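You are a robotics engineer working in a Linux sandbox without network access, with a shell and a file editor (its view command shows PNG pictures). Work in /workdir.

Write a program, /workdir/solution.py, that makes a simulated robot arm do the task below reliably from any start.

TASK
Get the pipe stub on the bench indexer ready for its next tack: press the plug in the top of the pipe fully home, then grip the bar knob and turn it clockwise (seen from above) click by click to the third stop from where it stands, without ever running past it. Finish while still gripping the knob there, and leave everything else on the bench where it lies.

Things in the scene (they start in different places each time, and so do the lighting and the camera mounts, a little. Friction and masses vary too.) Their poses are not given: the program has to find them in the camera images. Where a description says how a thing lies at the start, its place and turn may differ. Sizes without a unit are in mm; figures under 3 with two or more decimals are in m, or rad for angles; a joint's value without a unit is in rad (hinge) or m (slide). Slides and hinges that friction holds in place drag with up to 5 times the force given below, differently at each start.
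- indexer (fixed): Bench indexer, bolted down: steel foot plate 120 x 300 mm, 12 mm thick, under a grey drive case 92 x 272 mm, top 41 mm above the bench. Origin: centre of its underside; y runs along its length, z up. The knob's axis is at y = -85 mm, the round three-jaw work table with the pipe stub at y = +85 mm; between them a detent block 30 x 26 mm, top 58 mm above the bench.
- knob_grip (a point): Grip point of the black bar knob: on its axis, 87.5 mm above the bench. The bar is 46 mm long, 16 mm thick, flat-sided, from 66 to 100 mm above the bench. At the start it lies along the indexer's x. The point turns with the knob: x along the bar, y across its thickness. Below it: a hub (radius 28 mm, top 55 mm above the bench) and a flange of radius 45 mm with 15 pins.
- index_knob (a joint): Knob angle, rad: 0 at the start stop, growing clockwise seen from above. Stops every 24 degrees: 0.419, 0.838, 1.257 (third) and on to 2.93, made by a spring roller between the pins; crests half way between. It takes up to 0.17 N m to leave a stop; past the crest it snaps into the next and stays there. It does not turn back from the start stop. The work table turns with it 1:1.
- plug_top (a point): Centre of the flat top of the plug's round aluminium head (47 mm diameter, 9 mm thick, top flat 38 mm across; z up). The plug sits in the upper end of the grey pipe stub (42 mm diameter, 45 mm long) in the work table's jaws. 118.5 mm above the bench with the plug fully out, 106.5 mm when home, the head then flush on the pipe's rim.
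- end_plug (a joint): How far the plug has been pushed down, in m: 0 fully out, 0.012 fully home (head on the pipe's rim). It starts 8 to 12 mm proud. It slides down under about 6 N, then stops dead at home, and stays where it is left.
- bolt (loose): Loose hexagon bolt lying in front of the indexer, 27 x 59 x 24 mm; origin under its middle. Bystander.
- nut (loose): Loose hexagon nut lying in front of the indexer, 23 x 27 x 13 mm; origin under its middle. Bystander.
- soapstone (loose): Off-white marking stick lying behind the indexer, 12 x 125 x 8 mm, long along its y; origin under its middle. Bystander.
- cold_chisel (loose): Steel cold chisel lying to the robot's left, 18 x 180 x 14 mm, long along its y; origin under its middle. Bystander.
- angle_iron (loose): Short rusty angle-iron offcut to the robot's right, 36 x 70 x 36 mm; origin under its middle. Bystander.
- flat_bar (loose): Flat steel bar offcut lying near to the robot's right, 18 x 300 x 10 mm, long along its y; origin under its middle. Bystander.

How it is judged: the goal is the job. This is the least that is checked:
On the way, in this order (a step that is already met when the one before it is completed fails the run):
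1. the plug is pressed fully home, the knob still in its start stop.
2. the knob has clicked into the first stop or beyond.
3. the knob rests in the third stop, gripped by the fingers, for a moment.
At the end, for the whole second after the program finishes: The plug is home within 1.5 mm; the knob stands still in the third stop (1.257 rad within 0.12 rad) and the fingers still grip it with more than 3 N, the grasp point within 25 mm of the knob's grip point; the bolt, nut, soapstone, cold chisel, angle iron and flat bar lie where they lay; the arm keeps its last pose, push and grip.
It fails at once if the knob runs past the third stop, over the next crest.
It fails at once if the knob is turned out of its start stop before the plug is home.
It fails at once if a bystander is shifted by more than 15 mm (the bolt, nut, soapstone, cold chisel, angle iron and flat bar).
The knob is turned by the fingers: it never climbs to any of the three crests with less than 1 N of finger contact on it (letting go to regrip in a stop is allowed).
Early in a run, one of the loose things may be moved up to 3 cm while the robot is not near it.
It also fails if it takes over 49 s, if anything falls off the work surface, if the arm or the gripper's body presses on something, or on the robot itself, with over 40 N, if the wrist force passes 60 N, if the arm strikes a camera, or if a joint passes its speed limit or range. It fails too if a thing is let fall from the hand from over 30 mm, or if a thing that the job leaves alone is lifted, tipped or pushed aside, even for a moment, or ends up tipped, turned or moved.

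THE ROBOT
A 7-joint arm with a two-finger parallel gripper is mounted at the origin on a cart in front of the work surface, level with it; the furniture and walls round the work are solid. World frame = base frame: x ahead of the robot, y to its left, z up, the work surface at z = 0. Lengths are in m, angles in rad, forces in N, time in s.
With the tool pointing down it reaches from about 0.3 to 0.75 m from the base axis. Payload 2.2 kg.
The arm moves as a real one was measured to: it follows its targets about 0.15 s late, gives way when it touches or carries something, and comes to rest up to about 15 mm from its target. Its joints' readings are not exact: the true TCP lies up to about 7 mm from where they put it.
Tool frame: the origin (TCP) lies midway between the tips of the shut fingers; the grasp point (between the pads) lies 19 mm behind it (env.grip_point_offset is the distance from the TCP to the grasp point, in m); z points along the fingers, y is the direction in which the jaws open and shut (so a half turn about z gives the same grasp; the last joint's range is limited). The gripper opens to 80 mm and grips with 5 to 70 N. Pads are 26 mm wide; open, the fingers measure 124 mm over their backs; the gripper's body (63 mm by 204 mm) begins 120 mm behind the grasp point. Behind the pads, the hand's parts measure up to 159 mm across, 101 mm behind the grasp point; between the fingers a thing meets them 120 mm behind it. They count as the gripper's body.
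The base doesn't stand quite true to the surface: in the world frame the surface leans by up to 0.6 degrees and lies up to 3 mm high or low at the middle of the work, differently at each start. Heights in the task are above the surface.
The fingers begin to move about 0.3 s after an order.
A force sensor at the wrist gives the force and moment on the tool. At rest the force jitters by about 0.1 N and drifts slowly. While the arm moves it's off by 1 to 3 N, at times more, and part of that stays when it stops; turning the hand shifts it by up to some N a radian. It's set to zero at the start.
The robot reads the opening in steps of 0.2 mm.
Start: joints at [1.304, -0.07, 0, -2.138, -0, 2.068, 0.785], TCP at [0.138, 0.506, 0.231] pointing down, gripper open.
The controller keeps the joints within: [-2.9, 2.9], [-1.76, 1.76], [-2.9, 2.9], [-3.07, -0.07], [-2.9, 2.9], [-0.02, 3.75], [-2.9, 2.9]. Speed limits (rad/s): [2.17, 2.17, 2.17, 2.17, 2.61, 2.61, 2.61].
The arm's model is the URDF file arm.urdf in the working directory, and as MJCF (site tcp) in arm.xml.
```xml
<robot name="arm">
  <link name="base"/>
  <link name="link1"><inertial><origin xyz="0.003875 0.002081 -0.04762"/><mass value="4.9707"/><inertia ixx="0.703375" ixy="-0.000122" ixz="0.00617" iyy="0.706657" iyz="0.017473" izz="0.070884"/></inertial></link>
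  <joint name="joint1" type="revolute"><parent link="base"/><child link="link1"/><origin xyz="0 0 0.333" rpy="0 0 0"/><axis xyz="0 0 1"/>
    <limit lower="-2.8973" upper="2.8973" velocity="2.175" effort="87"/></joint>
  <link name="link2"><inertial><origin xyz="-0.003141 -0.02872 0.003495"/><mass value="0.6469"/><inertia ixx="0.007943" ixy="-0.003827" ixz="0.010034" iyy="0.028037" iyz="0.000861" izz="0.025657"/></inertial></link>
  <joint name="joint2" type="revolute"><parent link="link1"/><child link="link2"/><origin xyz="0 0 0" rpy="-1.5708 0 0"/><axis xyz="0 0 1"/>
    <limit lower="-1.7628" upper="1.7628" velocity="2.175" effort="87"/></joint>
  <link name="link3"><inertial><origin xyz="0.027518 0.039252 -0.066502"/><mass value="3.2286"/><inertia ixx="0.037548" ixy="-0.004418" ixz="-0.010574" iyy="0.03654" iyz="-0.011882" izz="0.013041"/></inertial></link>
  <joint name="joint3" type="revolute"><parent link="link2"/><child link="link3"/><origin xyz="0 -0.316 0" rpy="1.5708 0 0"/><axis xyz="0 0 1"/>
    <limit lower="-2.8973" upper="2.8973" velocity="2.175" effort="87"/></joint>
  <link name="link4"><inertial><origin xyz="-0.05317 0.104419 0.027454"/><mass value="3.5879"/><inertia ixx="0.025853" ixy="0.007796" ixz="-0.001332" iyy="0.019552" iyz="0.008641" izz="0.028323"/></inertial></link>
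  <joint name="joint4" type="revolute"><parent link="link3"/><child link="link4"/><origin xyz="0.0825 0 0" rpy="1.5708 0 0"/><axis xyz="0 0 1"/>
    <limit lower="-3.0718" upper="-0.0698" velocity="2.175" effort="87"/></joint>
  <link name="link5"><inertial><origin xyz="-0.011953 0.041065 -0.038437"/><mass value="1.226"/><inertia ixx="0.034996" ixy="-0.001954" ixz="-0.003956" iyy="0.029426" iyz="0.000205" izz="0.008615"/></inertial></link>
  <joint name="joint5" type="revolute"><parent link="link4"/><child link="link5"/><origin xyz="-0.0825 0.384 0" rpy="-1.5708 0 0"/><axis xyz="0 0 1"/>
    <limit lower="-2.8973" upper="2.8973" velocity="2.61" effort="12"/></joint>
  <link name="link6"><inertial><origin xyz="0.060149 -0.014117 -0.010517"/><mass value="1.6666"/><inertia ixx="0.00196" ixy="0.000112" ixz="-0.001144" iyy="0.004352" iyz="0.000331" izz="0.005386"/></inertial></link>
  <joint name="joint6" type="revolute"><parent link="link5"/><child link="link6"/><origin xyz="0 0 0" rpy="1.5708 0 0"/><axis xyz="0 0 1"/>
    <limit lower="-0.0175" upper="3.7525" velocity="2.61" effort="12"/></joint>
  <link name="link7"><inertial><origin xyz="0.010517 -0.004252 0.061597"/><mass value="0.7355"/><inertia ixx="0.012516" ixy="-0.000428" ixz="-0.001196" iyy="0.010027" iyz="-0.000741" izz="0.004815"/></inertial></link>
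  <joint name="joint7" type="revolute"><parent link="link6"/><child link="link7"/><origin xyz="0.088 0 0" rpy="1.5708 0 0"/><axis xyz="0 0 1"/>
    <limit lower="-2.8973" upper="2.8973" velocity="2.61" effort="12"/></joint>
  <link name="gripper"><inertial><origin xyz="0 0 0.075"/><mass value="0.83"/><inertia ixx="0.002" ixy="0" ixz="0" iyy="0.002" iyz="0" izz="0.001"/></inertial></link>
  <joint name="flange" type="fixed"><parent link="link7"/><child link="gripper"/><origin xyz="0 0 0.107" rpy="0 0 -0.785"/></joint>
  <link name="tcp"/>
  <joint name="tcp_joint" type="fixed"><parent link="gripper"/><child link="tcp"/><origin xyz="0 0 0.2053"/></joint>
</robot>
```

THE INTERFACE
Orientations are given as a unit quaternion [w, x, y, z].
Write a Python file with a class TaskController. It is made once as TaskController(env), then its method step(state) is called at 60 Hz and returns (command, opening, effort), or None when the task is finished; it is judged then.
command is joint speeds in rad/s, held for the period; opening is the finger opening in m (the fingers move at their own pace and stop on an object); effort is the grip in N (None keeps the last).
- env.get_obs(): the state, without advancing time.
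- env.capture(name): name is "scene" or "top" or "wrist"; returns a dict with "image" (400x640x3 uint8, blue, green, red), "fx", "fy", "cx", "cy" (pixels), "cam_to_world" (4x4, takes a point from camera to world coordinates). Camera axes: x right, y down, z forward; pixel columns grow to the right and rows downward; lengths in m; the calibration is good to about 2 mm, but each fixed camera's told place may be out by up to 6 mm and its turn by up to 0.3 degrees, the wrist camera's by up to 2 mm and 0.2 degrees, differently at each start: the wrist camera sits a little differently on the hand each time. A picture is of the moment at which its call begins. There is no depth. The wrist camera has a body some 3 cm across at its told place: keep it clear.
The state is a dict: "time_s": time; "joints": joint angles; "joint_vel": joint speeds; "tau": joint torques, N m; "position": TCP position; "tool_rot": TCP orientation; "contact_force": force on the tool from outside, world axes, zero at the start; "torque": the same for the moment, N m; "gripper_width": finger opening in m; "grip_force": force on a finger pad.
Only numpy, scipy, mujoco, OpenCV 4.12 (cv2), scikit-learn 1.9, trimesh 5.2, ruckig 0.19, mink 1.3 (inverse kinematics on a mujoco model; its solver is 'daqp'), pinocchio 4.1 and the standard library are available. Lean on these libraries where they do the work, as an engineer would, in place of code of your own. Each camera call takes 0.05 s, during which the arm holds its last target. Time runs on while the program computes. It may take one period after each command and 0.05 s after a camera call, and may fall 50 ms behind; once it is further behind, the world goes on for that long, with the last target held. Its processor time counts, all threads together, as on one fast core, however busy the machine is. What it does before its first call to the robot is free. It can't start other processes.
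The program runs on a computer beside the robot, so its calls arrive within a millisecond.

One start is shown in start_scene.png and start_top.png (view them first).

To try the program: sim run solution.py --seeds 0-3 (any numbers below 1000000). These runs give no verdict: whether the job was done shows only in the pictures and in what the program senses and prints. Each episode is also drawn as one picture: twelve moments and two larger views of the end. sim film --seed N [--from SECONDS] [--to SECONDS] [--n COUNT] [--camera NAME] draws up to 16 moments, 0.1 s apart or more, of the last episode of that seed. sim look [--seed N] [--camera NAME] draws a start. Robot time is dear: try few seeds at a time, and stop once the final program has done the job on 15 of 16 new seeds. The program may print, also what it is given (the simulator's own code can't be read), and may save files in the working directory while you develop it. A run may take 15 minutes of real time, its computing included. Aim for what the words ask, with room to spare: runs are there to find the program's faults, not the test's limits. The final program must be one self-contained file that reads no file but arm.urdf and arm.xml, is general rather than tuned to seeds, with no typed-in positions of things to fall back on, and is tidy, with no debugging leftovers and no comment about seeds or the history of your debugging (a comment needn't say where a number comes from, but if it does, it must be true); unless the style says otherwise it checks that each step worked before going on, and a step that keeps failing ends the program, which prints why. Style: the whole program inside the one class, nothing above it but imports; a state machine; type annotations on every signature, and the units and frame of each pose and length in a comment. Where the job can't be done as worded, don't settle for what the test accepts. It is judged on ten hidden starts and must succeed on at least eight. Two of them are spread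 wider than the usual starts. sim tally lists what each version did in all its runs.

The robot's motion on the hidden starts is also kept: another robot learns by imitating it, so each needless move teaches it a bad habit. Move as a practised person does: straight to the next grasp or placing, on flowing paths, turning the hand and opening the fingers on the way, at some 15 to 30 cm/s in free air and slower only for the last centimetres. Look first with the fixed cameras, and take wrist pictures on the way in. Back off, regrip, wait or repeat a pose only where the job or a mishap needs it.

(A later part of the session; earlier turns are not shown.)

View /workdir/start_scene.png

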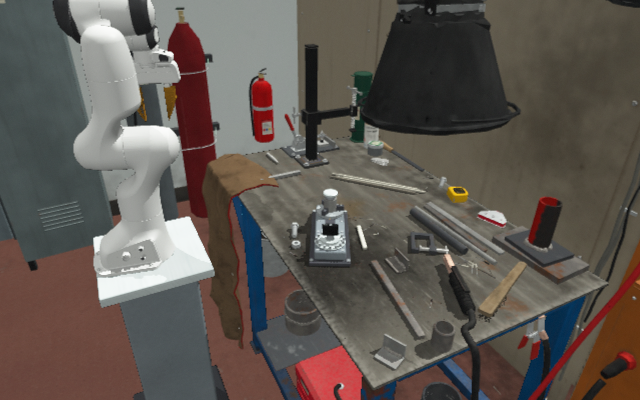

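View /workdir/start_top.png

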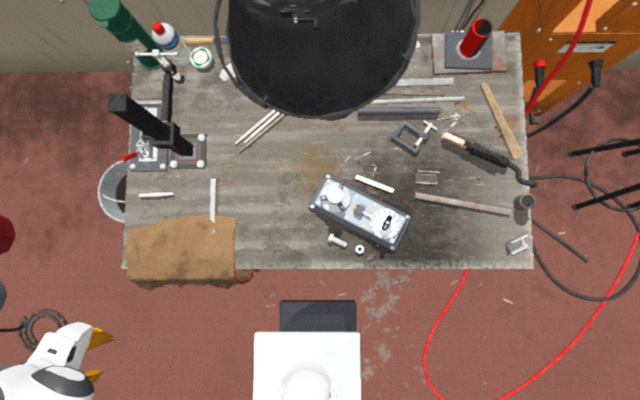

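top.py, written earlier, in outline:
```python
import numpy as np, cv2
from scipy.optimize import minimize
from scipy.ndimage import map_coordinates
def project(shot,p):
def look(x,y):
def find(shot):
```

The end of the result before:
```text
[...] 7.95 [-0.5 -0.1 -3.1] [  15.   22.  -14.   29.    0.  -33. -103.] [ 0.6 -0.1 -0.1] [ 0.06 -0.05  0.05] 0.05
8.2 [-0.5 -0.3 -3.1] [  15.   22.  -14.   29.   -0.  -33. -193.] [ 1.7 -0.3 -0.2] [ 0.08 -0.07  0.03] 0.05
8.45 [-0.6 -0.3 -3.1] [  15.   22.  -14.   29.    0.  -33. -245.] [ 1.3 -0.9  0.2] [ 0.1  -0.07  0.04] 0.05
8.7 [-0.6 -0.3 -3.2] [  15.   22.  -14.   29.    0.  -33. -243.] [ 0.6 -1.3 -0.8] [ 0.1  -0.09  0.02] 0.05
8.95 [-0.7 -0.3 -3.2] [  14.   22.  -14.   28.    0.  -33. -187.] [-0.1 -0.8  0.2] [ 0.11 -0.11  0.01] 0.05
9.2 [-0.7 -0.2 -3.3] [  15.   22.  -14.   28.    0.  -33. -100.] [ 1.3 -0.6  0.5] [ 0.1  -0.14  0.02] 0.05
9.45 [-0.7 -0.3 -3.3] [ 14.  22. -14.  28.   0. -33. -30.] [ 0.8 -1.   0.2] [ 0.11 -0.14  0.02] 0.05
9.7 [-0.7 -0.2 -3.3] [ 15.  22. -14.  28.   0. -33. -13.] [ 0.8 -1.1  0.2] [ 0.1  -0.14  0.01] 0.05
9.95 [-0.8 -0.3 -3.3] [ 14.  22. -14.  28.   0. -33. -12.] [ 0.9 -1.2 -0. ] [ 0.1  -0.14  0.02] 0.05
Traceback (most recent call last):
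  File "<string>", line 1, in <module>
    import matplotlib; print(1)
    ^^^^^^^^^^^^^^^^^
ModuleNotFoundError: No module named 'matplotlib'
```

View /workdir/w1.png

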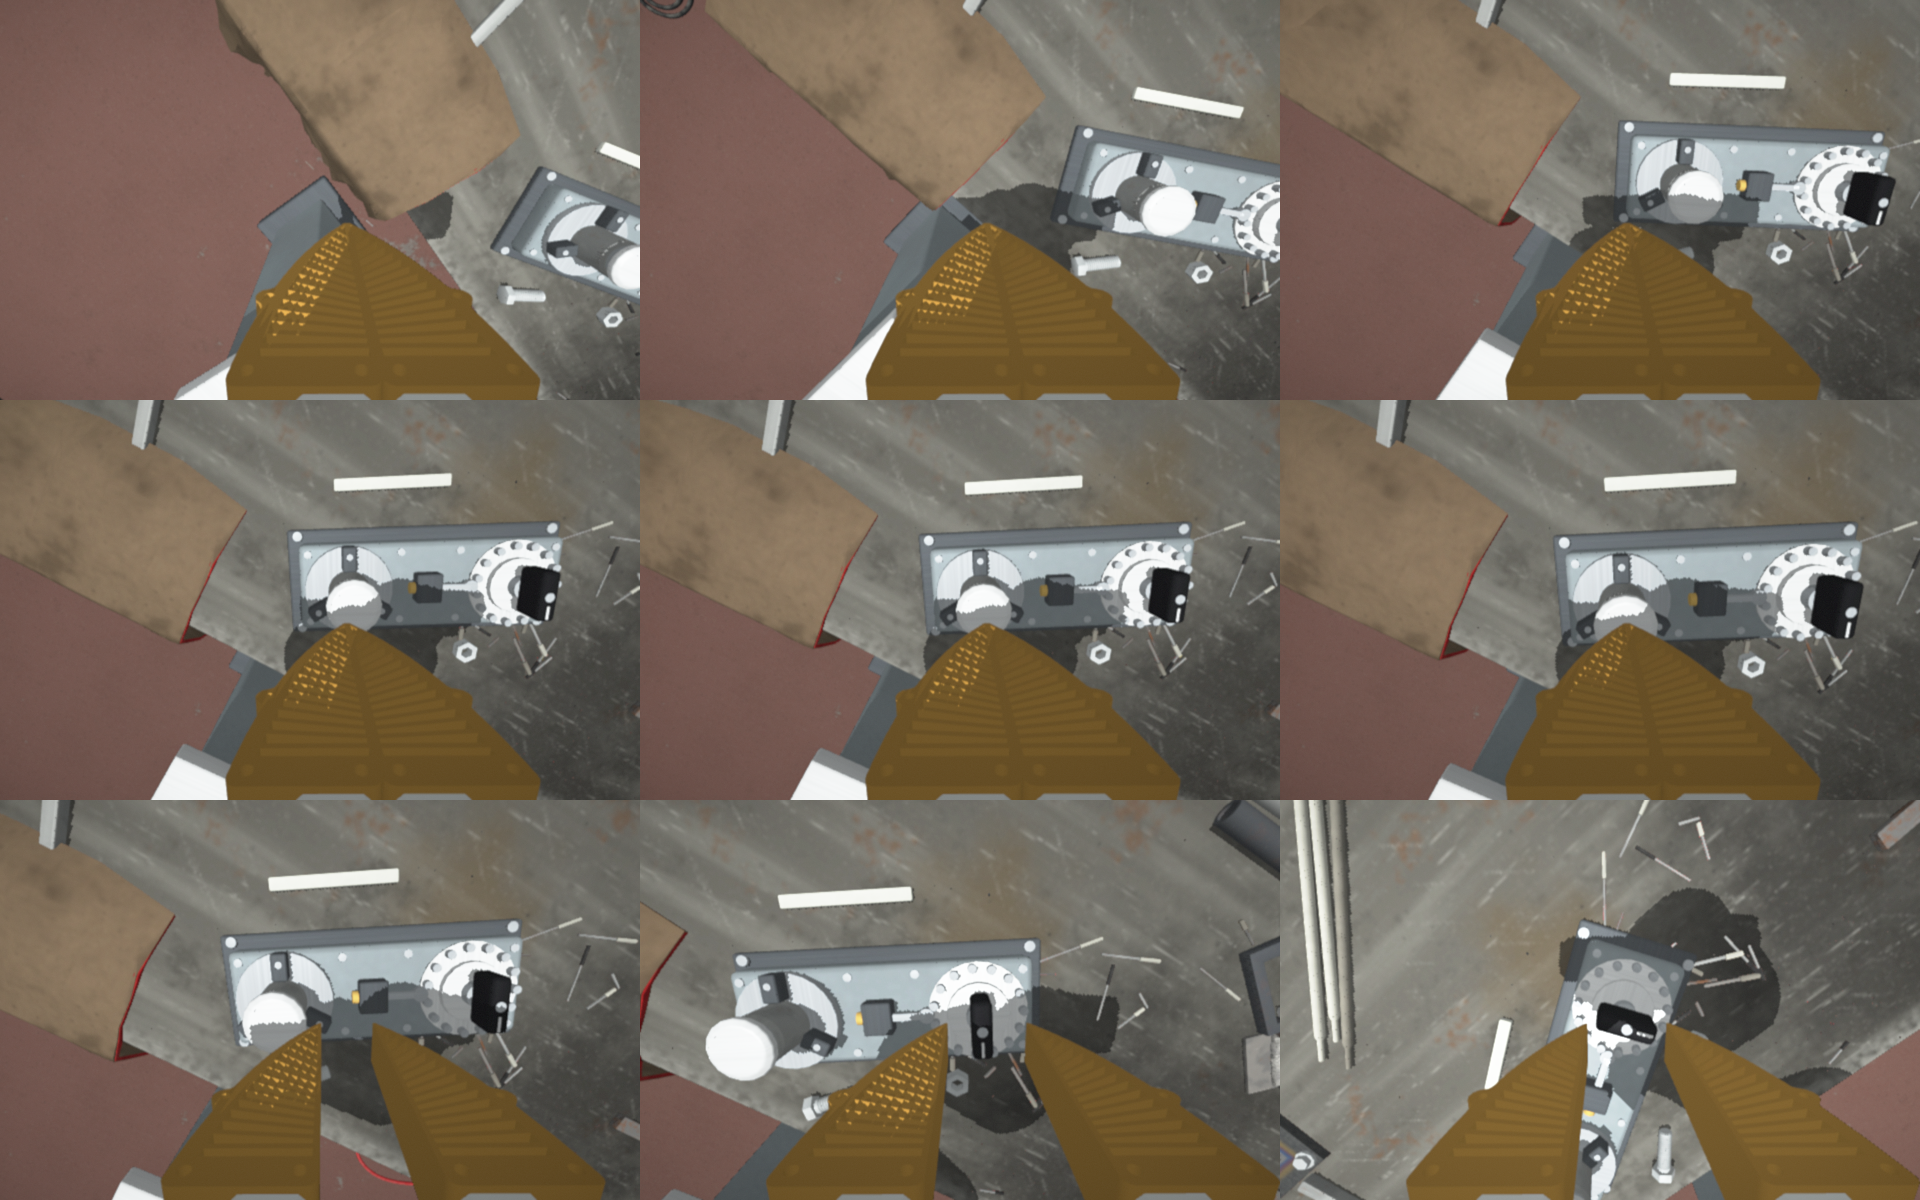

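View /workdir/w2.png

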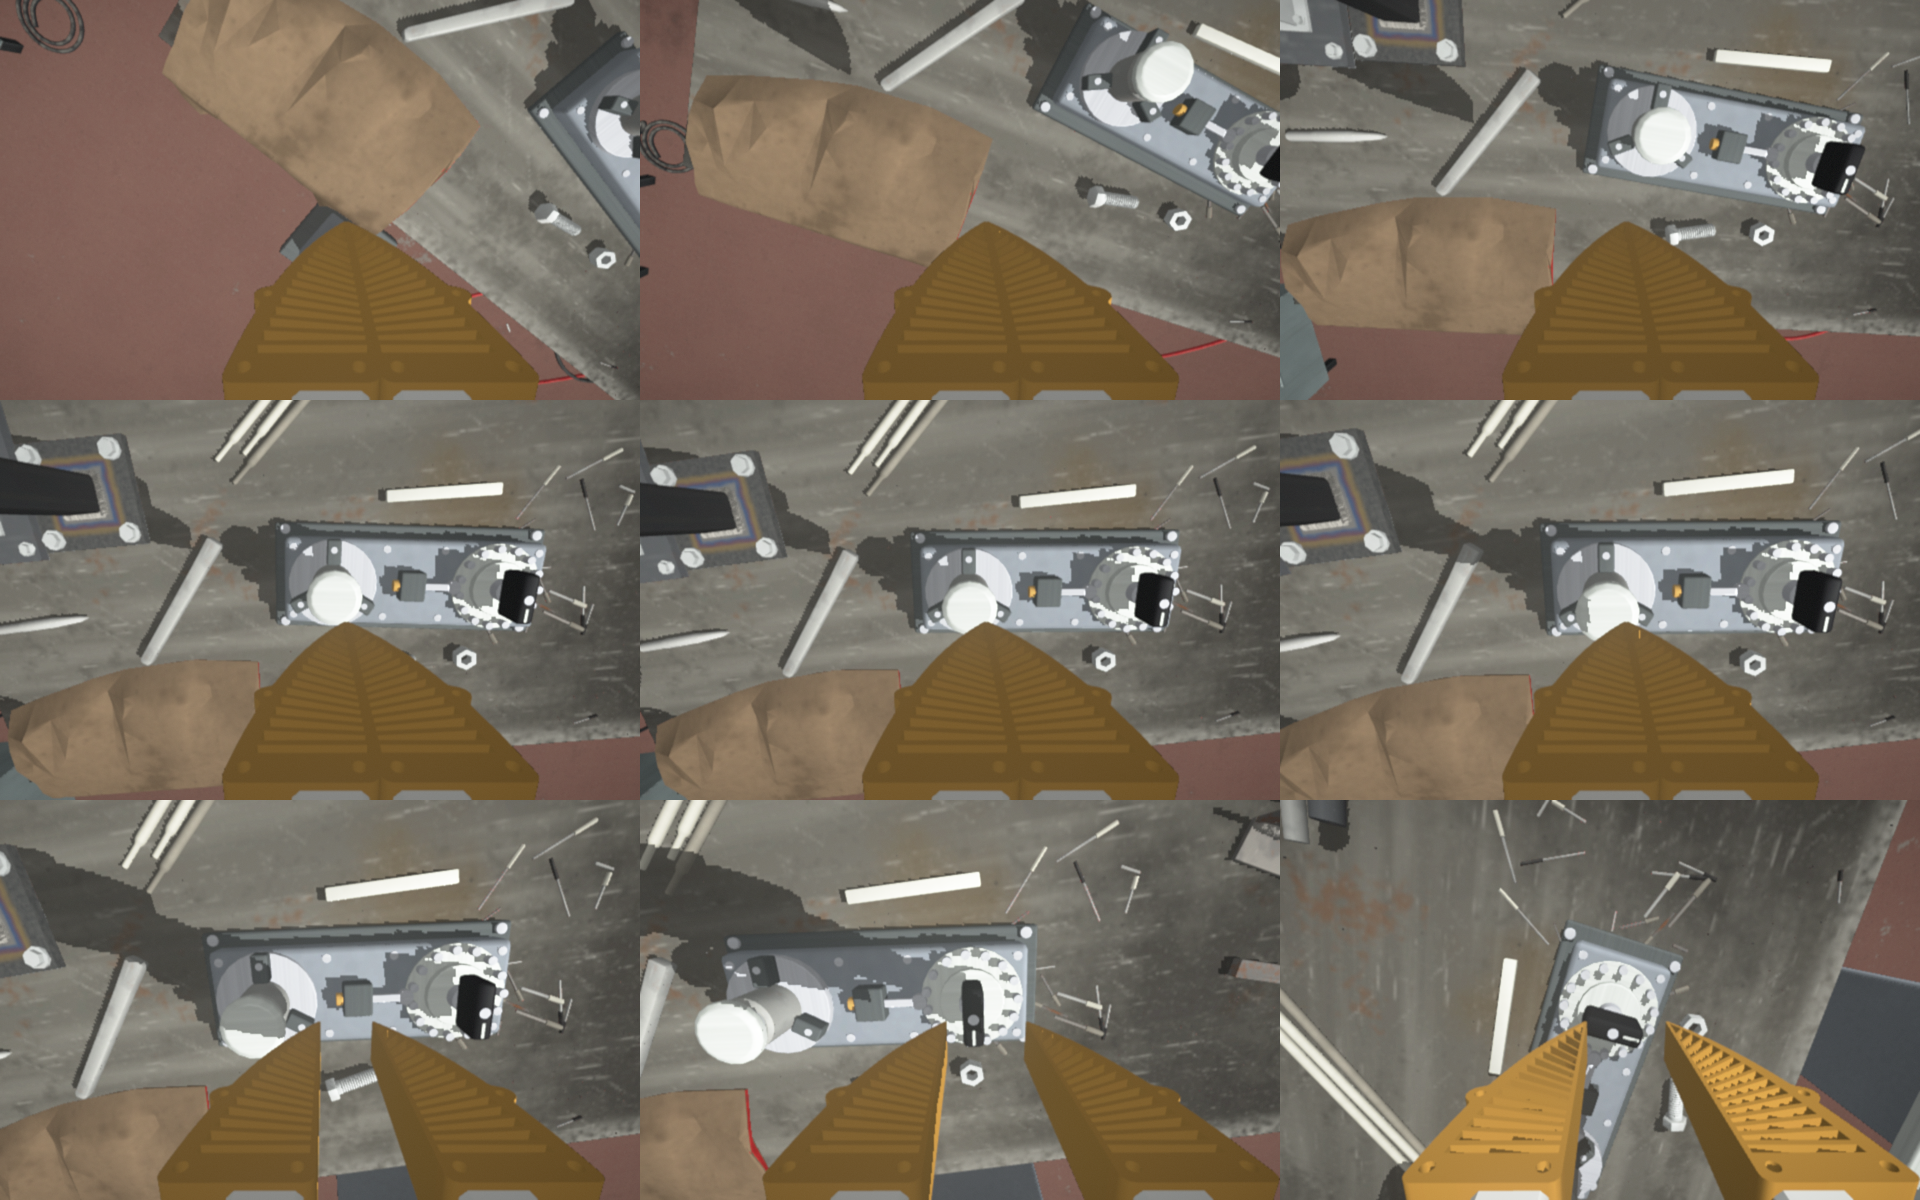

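```bash
cd /workdir; cat > ident.py <<'E'
import pickle,numpy as np,mujoco
np.set_printoptions(precision=3,suppress=True,linewidth=150)
m=mujoco.MjModel.from_xml_path('arm.xml');D=mujoco.MjData(m)
from scipy.signal import savgol_filter
for f in (1,2):
  L=pickle.load(open(f'data/p1_{f}.pk','rb'))['log']
  for lag in (1,2,3,4):
    A=[];b=[]
    for i in range(6,len(L)):
        l=L[i]
        if l['time_s']-L[i-5]['time_s']>.09: continue
        D.qpos[:]=l['joints'];D.qvel[:]=0;mujoco.mj_forward(m,D)
        J=np.zeros((6,7));mujoco.mj_jacSite(m,D,J[:3],J[3:],0)
        e=L[i-lag]['qd']-l['joints'];v=l['joint_vel']
        A.append(np.c_[np.diag(e),J[:3].T@J[:3]@e,J[3:].T@J[3:]@e,-np.diag(v),-J[:3].T@J[:3]@v,-J[3:].T@J[3:]@v,np.eye(7)]);b.append(l['tau']-D.qfrc_bias)
    A=np.vstack(A);b=np.concatenate(b);x=np.linalg.lstsq(A,b,rcond=None)[0];print(lag,x[:9],x[9:18],x[18:],(A@x-b).reshape(-1,7).std(0),b.reshape(-1,7).std(0))
E
python ident.py; python - <<'E'
import pickle,numpy as np,cv2
a=pickle.load(open('data/p1_1.pk','rb'))['shots'];b=pickle.load(open('data/p1_2.pk','rb'))['shots']
z=lambda s,x,y:cv2.resize(s[1]['image'][y:y+170,x:x+350],None,fx=4,fy=4,interpolation=cv2.INTER_CUBIC)
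cv2.imwrite('m.png',np.vstack([z(b[2],290,55),z(a[7],60,120)]))
E
```

View /workdir/m.png

```text
1 [  40.706   57.818   65.182   28.33  -558.204   26.267   10.441  162.973   -0.564] [ 8.739  8.288 -6.736  7.169  6.005  4.559  1.61   8.235 -0.284] [-0.253 -0.242 -0.538  0.399  0.304  0.094 -0.126] [0.468 0.27  0.414 0.417 0.149 0.09  0.172] [0.748 1.051 0.952 0.68  0.242 0.737 0.318]
2 [  43.813   62.814   64.766   33.554 -527.456   26.365   11.812  196.138   -0.714] [ 8.388  8.645 -7.511  8.113  5.435  4.503  1.699  9.813 -0.303] [-0.202 -0.237 -0.532  0.33   0.286  0.078 -0.12 ] [0.451 0.244 0.398 0.401 0.144 0.099 0.17 ] [0.748 1.051 0.952 0.68  0.242 0.737 0.318]
3 [  44.41    67.43    63.73    39.212 -487.226   26.287   12.876  236.027   -0.88 ] [ 7.572  8.756 -8.556  8.996  4.659  4.376  1.687 11.078 -0.32 ] [-0.193 -0.227 -0.518  0.251  0.263  0.057 -0.117] [0.434 0.23  0.381 0.383 0.138 0.127 0.171] [0.748 1.051 0.952 0.68  0.242 0.737 0.318]
4 [  42.353   71.358   62.041   44.865 -438.147   26.075   13.406  279.311   -1.047] [ 6.415  8.571 -9.818  9.695  3.73   4.159  1.554 11.355 -0.333] [-0.23  -0.214 -0.496  0.17   0.233  0.033 -0.118] [0.419 0.234 0.365 0.363 0.13  0.167 0.175] [0.748 1.051 0.952 0.68  0.242 0.737 0.318]
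1 [  47.896   69.61    57.803   24.809 -817.933   27.866   11.482  233.202   -1.838] [  9.373  11.88  -12.153   6.637   8.46    6.154   2.006  19.672  -0.488] [ 0.142 -0.443 -0.184  0.19   0.148  0.061  0.064] [0.523 0.392 0.439 0.371 0.221 0.117 0.205] [0.963 1.49  1.115 0.679 0.198 0.644 0.297]
2 [  54.444   71.811   53.283   27.266 -824.06    28.558   12.951  286.666   -2.213] [  9.301  11.374 -13.037   7.114   8.228   6.496   2.064  22.609  -0.497] [ 0.211 -0.355 -0.146  0.149  0.139  0.035  0.056] [0.481 0.319 0.404 0.365 0.215 0.139 0.198] [0.963 1.49  1.115 0.679 0.198 0.644 0.297]
3 [  60.085   72.479   47.669   30.074 -838.659   29.035   14.149  351.101   -2.352] [  8.848  10.458 -13.865   7.606   7.777   6.762   2.029  24.89   -0.455] [ 0.259 -0.269 -0.097  0.095  0.125  0.004  0.05 ] [0.427 0.254 0.36  0.362 0.208 0.181 0.191] [0.963 1.49  1.115 0.679 0.198 0.644 0.297]
4 [  63.561   71.678   41.349   33.183 -869.356   29.155   14.935  420.385   -2.101] [  7.94    9.235 -14.516   8.044   7.099   6.83    1.897  25.349  -0.353] [ 0.27  -0.189 -0.042  0.034  0.107 -0.031  0.047] [0.37  0.207 0.314 0.359 0.201 0.232 0.182] [0.963 1.49  1.115 0.679 0.198 0.644 0.297]
```

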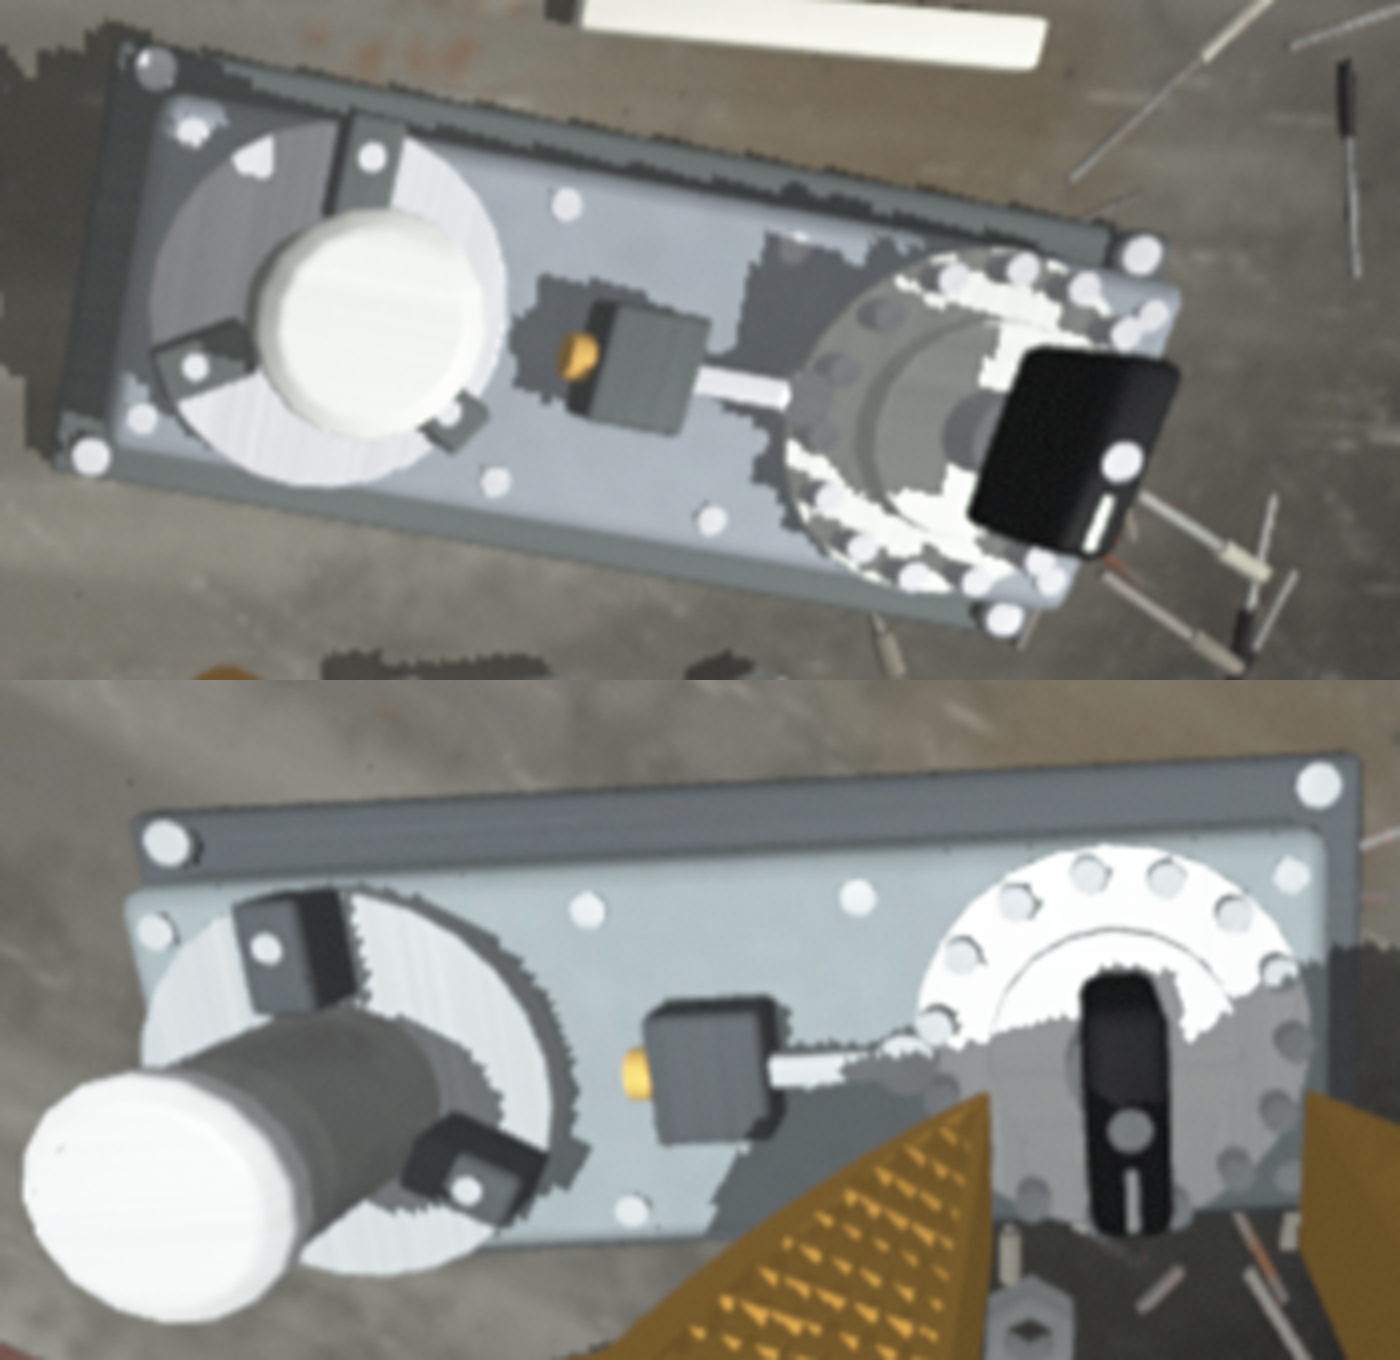

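```bash
cd /workdir; cat > wr.py <<'E'
import numpy as np,cv2,pickle,time
from scipy.optimize import least_squares
from scipy.spatial import cKDTree
from top import project
np.set_printoptions(precision=4,suppress=True,linewidth=150)
def blobs(img):
    g=np.log(img[...,0].astype(np.float32)+20)
    fine=cv2.GaussianBlur(g,(0,0),.7); core=cv2.erode(fine,np.ones((3,3),np.uint8))
    resp=np.zeros_like(g); 
    for r in (6,8):
        ring=cv2.circle(np.zeros((2*r+1,)*2,np.uint8),(r,r),r,1)
        resp=np.maximum(resp,core-cv2.dilate(fine,ring))
    n,lab,stats,cen=cv2.connectedComponentsWithStats((resp>.05).astype(np.uint8))
    out=[]
    for u,v in np.rint(cen[1:]).astype(int):
        if not(9<=u<631 and 9<=v<391): continue
        w=fine[v-9:v+10,u-9:u+10]
        level=w[9,9]-.5*max(resp[v,u],.05)
        _,l=cv2.connectedComponents((w>level).astype(np.uint8),connectivity=4)
        ij=np.argwhere(l==l[9,9])
        if len(ij)<12: continue
        e=np.linalg.eigvalsh(np.cov(ij.T))
        if e[1]<2.2*e[0] and e[1]<14: out.append(ij.mean(0)[::-1]+[u-9,v-9])
    return np.array(out)
def marks(g):
    S=[(a,b) for a in(1,-1) for b in(1,-1)]
    return np.array([(a*g[0],b*g[1],g[2]) for a,b in S]+[(a*g[3],b*g[4],g[6]) for a,b in S]+[(a*g[3],b*g[5],g[6]) for a,b in S]+[(g[7]*np.cos(t),.085+g[7]*np.sin(t),g[8]) for t in np.radians([0,120,240])]+[(0,-.085,g[9])])
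def place(p,M):
    c,s=np.cos(p[3]),np.sin(p[3]);return M@np.array([[c,s,0],[-s,c,0],[0,0,1]])+p[:3]
if __name__=='__main__':
  from scipy.spatial.transform import Rotation as Ro
  g=np.array([.052,.142,.016,.036,.04,.126,.043,.035,.072,.101])
  V=[];ims=[]
  for f in (1,2):
    d=pickle.load(open(f'data/p1_{f}.pk','rb'))
    for _,s in d['shots'][1:]:
        t=time.time();B=blobs(s['image']);t=time.time()-t;T=cKDTree(B)
        p0=np.r_[d['p'][:2],0,d['p'][2]]
        G=[p0+[x,y,0,w] for x in np.arange(-.02,.021,.003) for y in np.arange(-.02,.021,.003) for w in np.arange(-.06,.061,.02)]
        p=min(G,key=lambda p:np.minimum(T.query(project(s,place(p,marks(g))))[0],8).sum())
        V.append([s,B,T,p,f])
  P=np.array([v[3] for v in V]);tilt=np.zeros(4)
  for gate in (8,6,4,3,2):
    A=[]
    def pr(v,p,g,tilt): return project(v[0],place(p,Ro.from_rotvec(np.r_[tilt[2*v[4]-2:2*v[4]],0]).apply(marks(g))))
    for v,p in zip(V,P):
        dd,i=v[2].query(pr(v,p,g,tilt));A.append((dd<gate,v[1][i]))
    def res(x):
        g=x[:10];P=x[14:].reshape(-1,4)
        return np.concatenate([(pr(v,p,g,x[10:14])-b)[m].ravel() for v,p,(m,b) in zip(V,P,A)]+[[(g[9]-.101)*1e4]])
    r=least_squares(res,np.r_[g,tilt,P.ravel()],loss='soft_l1',x_scale=.001);g=r.x[:10];tilt=r.x[10:14];P=r.x[14:].reshape(-1,4);print(g,tilt,r.fun.std(),[int(m.sum()) for m,_ in A])
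  print(P,t)
  for v,p in zip(V,P):
    im=v[0]['image'].copy()
    for b in v[1]: cv2.circle(im,tuple(np.rint(b).astype(int)),7,(0,255,0))
    for b in pr(v,p,g,tilt): cv2.circle(im,tuple(np.rint(b).astype(int)),1,(0,0,255),-1)
    ims.append(im[:300])
  cv2.imwrite('m.png',np.vstack([np.hstack(ims[3*i:3*i+3]) for i in range(5)]))
E
python wr.py
```

View /workdir/m.png

```text
[0.0531 0.1383 0.0154 0.0361 0.0302 0.1262 0.0426 0.036  0.0695 0.101 ] [-0.002  -0.0135 -0.0062 -0.0182] 0.670106021607825 [8, 10, 10, 9, 8, 5, 9, 6, 8, 9, 10, 9, 7, 7, 7, 6]
[0.0531 0.1383 0.0155 0.0361 0.03   0.1261 0.0428 0.036  0.0696 0.101 ] [-0.0014 -0.0135 -0.0054 -0.0182] 0.21958655619688472 [9, 13, 12, 11, 11, 9, 11, 7, 9, 12, 12, 11, 10, 9, 9, 7]
[0.0531 0.1383 0.0155 0.0361 0.03   0.1261 0.0428 0.036  0.0696 0.101 ] [-0.0014 -0.0135 -0.0054 -0.0182] 0.21958655619688472 [9, 13, 12, 11, 11, 9, 11, 7, 9, 12, 12, 11, 10, 9, 9, 7]
[0.0531 0.1383 0.0155 0.0361 0.03   0.1261 0.0428 0.036  0.0696 0.101 ] [-0.0014 -0.0135 -0.0054 -0.0182] 0.21958655619688472 [9, 13, 12, 11, 11, 9, 11, 7, 9, 12, 12, 11, 10, 9, 9, 7]
[0.0531 0.1383 0.0155 0.0361 0.03   0.1261 0.0428 0.036  0.0696 0.101 ] [-0.0014 -0.0135 -0.0054 -0.0182] 0.21958655619688472 [9, 13, 12, 11, 11, 9, 11, 7, 9, 12, 12, 11, 10, 9, 9, 7]
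[[ 0.5458  0.0196  0.0075  0.5887]
 [ 0.5444  0.0171  0.007   0.5893]
 [ 0.5435  0.0162  0.0072  0.5898]
 [ 0.5435  0.0159  0.007   0.5895]
 [ 0.5431  0.0159  0.0068  0.5896]
 [ 0.5422  0.0149  0.0066  0.5898]
 [ 0.5399  0.0126  0.0055  0.589 ]
 [ 0.5391  0.0142  0.0058  0.5901]
 [ 0.6013  0.0406  0.0055 -0.1004]
 [ 0.5998  0.038   0.0051 -0.0999]
 [ 0.5991  0.0367  0.005  -0.0999]
 [ 0.599   0.0366  0.005  -0.1002]
 [ 0.5987  0.0367  0.0045 -0.1009]
 [ 0.5976  0.0361  0.0043 -0.1006]
 [ 0.5952  0.0354  0.0039 -0.1002]
 [ 0.595   0.0362  0.0037 -0.0998]] 0.004881620407104492
```

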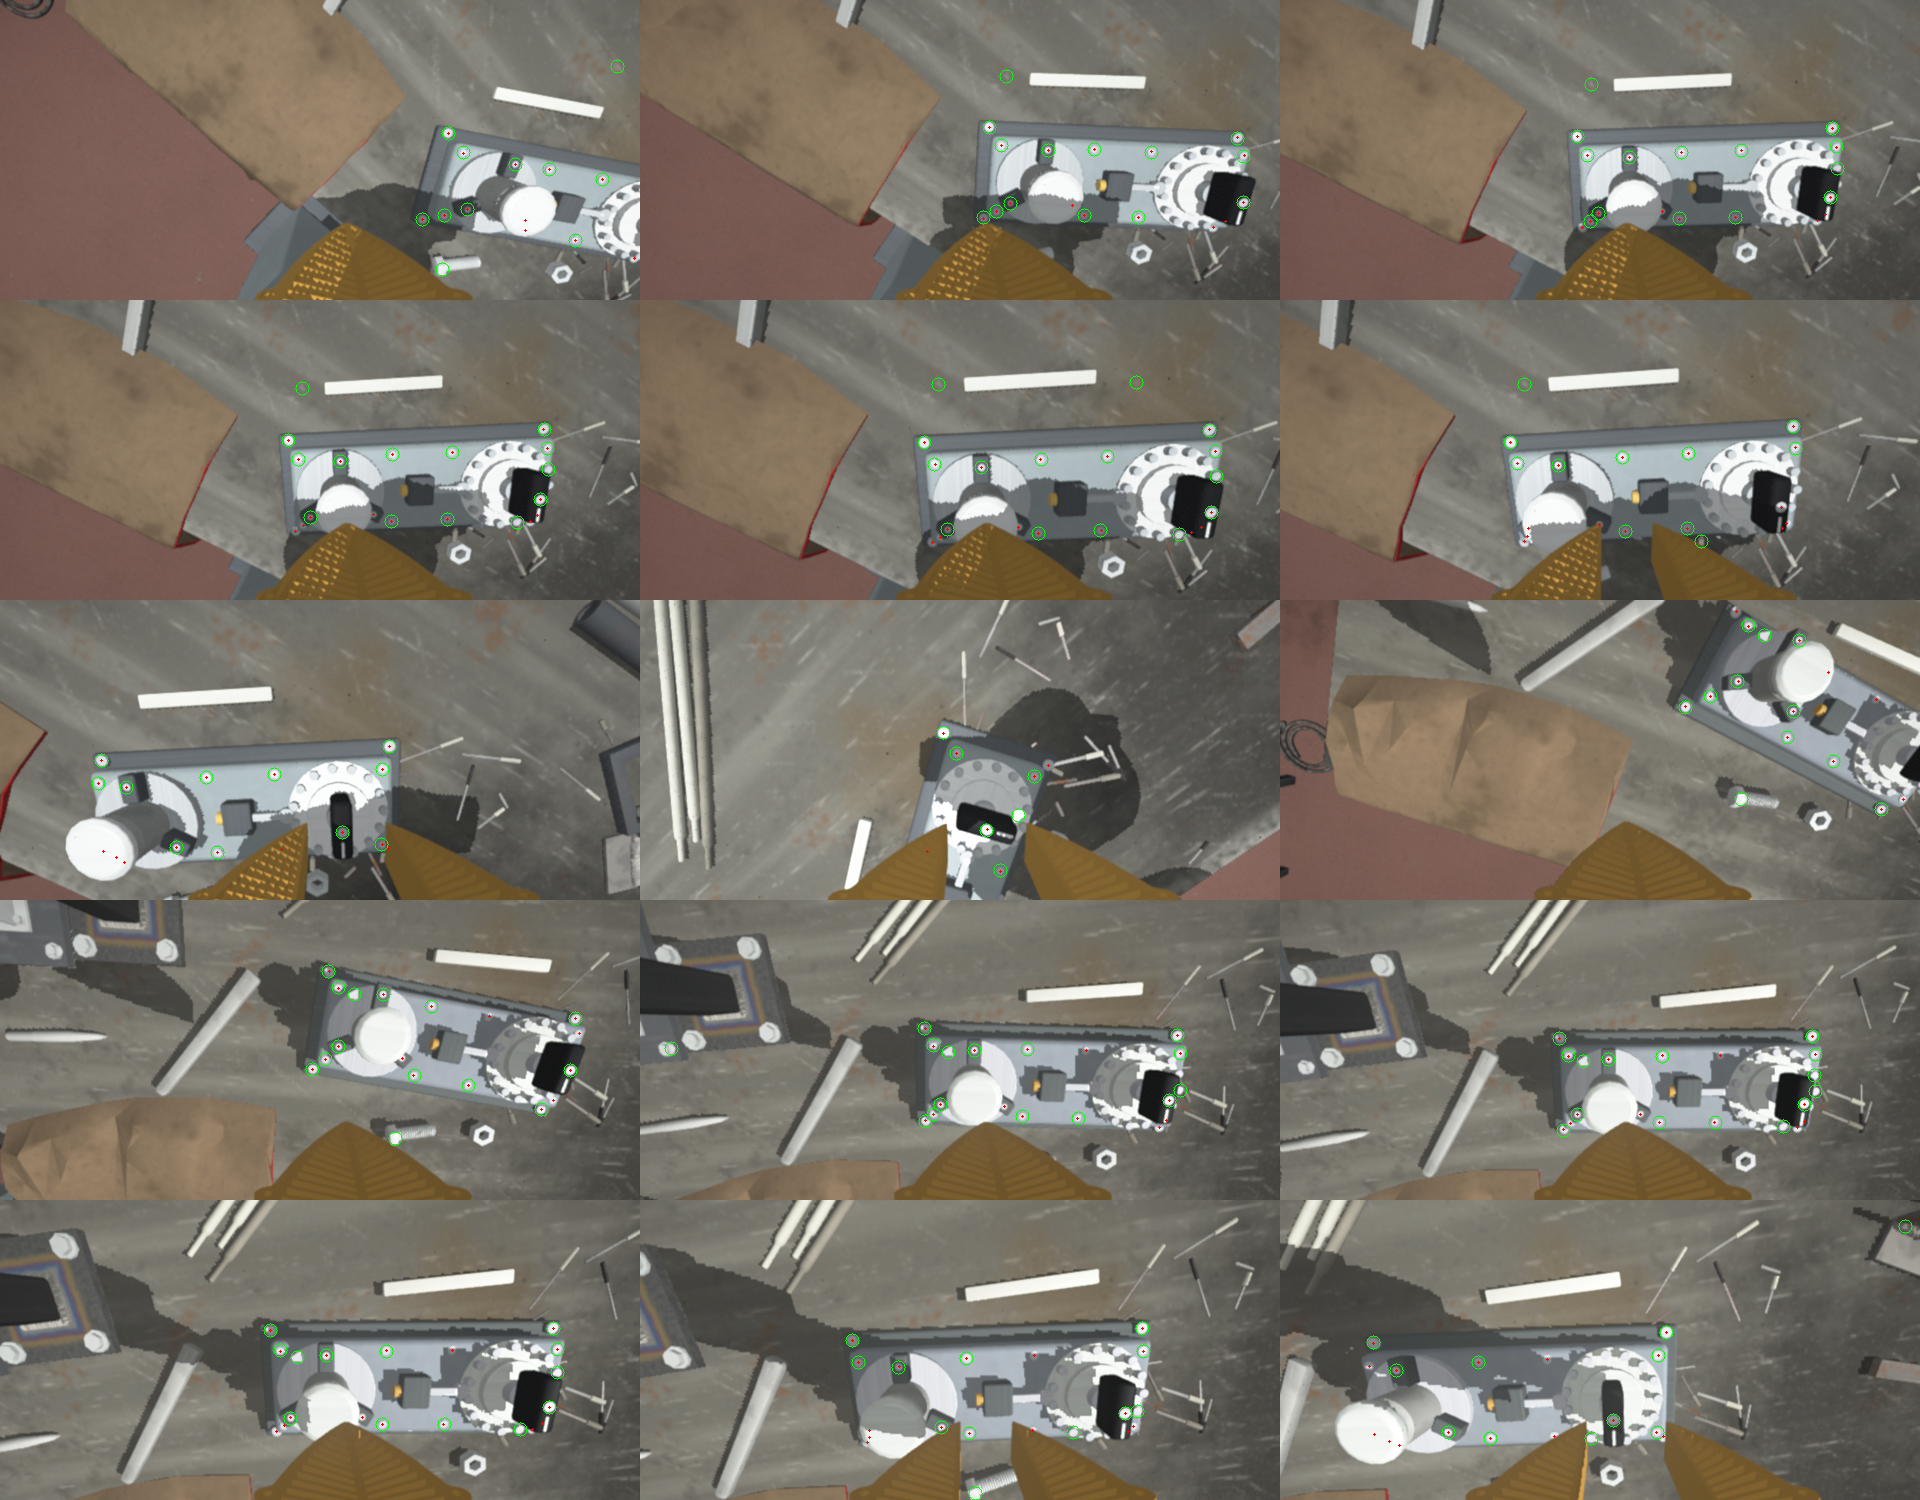

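```bash
cd /workdir; for s in $(seq 29 90); do sim look --seed $s --camera top >/dev/null; done; cat > dist.py <<'E'
import pickle,numpy as np,cv2
from top import *
s=pickle.load(open('data/p0_0.pk','rb'))['top'];ref=s['image'].copy()
sift=cv2.SIFT_create(contrastThreshold=.02);mask=np.zeros((400,640),np.uint8);mask[30:275,120:540]=1
k0,d0=sift.detectAndCompute(ref,mask);R=[]
for i in range(1,91):
    im=cv2.imread(f'pics/look_{i}.png');k,d=sift.detectAndCompute(im,None)
    m=[a for a,b in cv2.BFMatcher().knnMatch(d0,d,2) if a.distance<.75*b.distance]
    H,_=cv2.findHomography(np.float32([k[a.trainIdx].pt for a in m]),np.float32([k0[a.queryIdx].pt for a in m]),cv2.RANSAC,1.5)
    s['image']=im;_,a,b=find(s)
    s['image']=cv2.warpPerspective(im,H,(640,400));p,_,_=find(s)
    kn=p[:2]+.085*np.array([np.sin(p[2]),-np.cos(p[2])]);pl=2*p[:2]-kn
    c=lambda k,y:np.linalg.norm(k+.075*np.array([np.cos(y),np.sin(y)])-[.985,-.058])-.245-.015
    R.append([i,*p,a,b,kn[0],c(kn,p[2]),c(pl,p[2]),.785+np.arctan2(kn[1],kn[0])-p[2]+1.257])
R=np.array(R);np.set_printoptions(precision=3,suppress=True,linewidth=150)
print(R.min(0),R.max(0),sep='\n');print(R[np.argsort(R[:,7])[:6]]);print(R[np.argsort(-R[:,9])[:6]]);print(R[np.argsort(R[:,4])[:6]]);print(np.sort(R[:,3]))
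E
python dist.py
```

```text
[ 1.     0.486 -0.188 -0.722  0.703  0.535  0.445  0.025  0.017  1.262]
[90.     0.632  0.159  0.692  0.826  0.674  0.649  0.247  0.282  2.62 ]
[[88.     0.602  0.041  0.42   0.784  0.621  0.636  0.025  0.146  1.564]
 [58.     0.629 -0.002 -0.047  0.8    0.624  0.625  0.027  0.05   1.95 ]
 [16.     0.628 -0.053  0.048  0.784  0.639  0.632  0.028  0.041  1.779]
 [87.     0.632 -0.022 -0.081  0.766  0.615  0.625  0.031  0.035  1.954]
 [73.     0.591  0.038  0.335  0.734  0.623  0.619  0.038  0.144  1.639]
 [25.     0.584 -0.035  0.415  0.773  0.605  0.619  0.039  0.129  1.446]]
[[12.     0.527  0.025 -0.666  0.812  0.668  0.474  0.193  0.102  2.62 ]
 [40.     0.537 -0.022 -0.722  0.804  0.624  0.481  0.195  0.079  2.586]
 [14.     0.525 -0.017 -0.666  0.826  0.658  0.473  0.199  0.094  2.532]
 [15.     0.545  0.13  -0.37   0.806  0.627  0.514  0.149  0.156  2.51 ]
 [50.     0.523 -0.008 -0.605  0.754  0.582  0.475  0.193  0.1    2.484]
 [29.     0.496 -0.07  -0.64   0.796  0.643  0.445  0.236  0.119  2.38 ]]
[[ 2.     0.567 -0.04  -0.215  0.703  0.546  0.549  0.112  0.077  2.036]
 [20.     0.597  0.036 -0.123  0.708  0.535  0.587  0.064  0.087  2.082]
 [45.     0.489  0.093 -0.008  0.724  0.573  0.489  0.166  0.222  2.066]
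 [73.     0.591  0.038  0.335  0.734  0.623  0.619  0.038  0.144  1.639]
 [76.     0.606 -0.017  0.036  0.735  0.558  0.609  0.043  0.073  1.84 ]
 [61.     0.577 -0.188  0.306  0.74   0.571  0.603  0.104  0.103  1.316]]
[-0.722 -0.666 -0.666 -0.64  -0.605 -0.573 -0.466 -0.402 -0.398 -0.37  -0.346 -0.334 -0.314 -0.294 -0.232 -0.223 -0.215 -0.195 -0.195 -0.184 -0.172
 -0.162 -0.153 -0.152 -0.142 -0.141 -0.123 -0.114 -0.111 -0.111 -0.106 -0.098 -0.081 -0.081 -0.076 -0.074 -0.058 -0.054 -0.047 -0.037 -0.031 -0.03
 -0.022 -0.02  -0.012 -0.008 -0.008 -0.007 -0.003 -0.003 -0.001  0.003  0.029  0.033  0.034  0.036  0.048  0.071  0.073  0.109  0.118  0.118  0.12
  0.13   0.147  0.151  0.151  0.179  0.184  0.191  0.195  0.197  0.211  0.221  0.223  0.24   0.306  0.335  0.404  0.415  0.42   0.421  0.432  0.555
  0.583  0.613  0.635  0.641  0.674  0.692]
```

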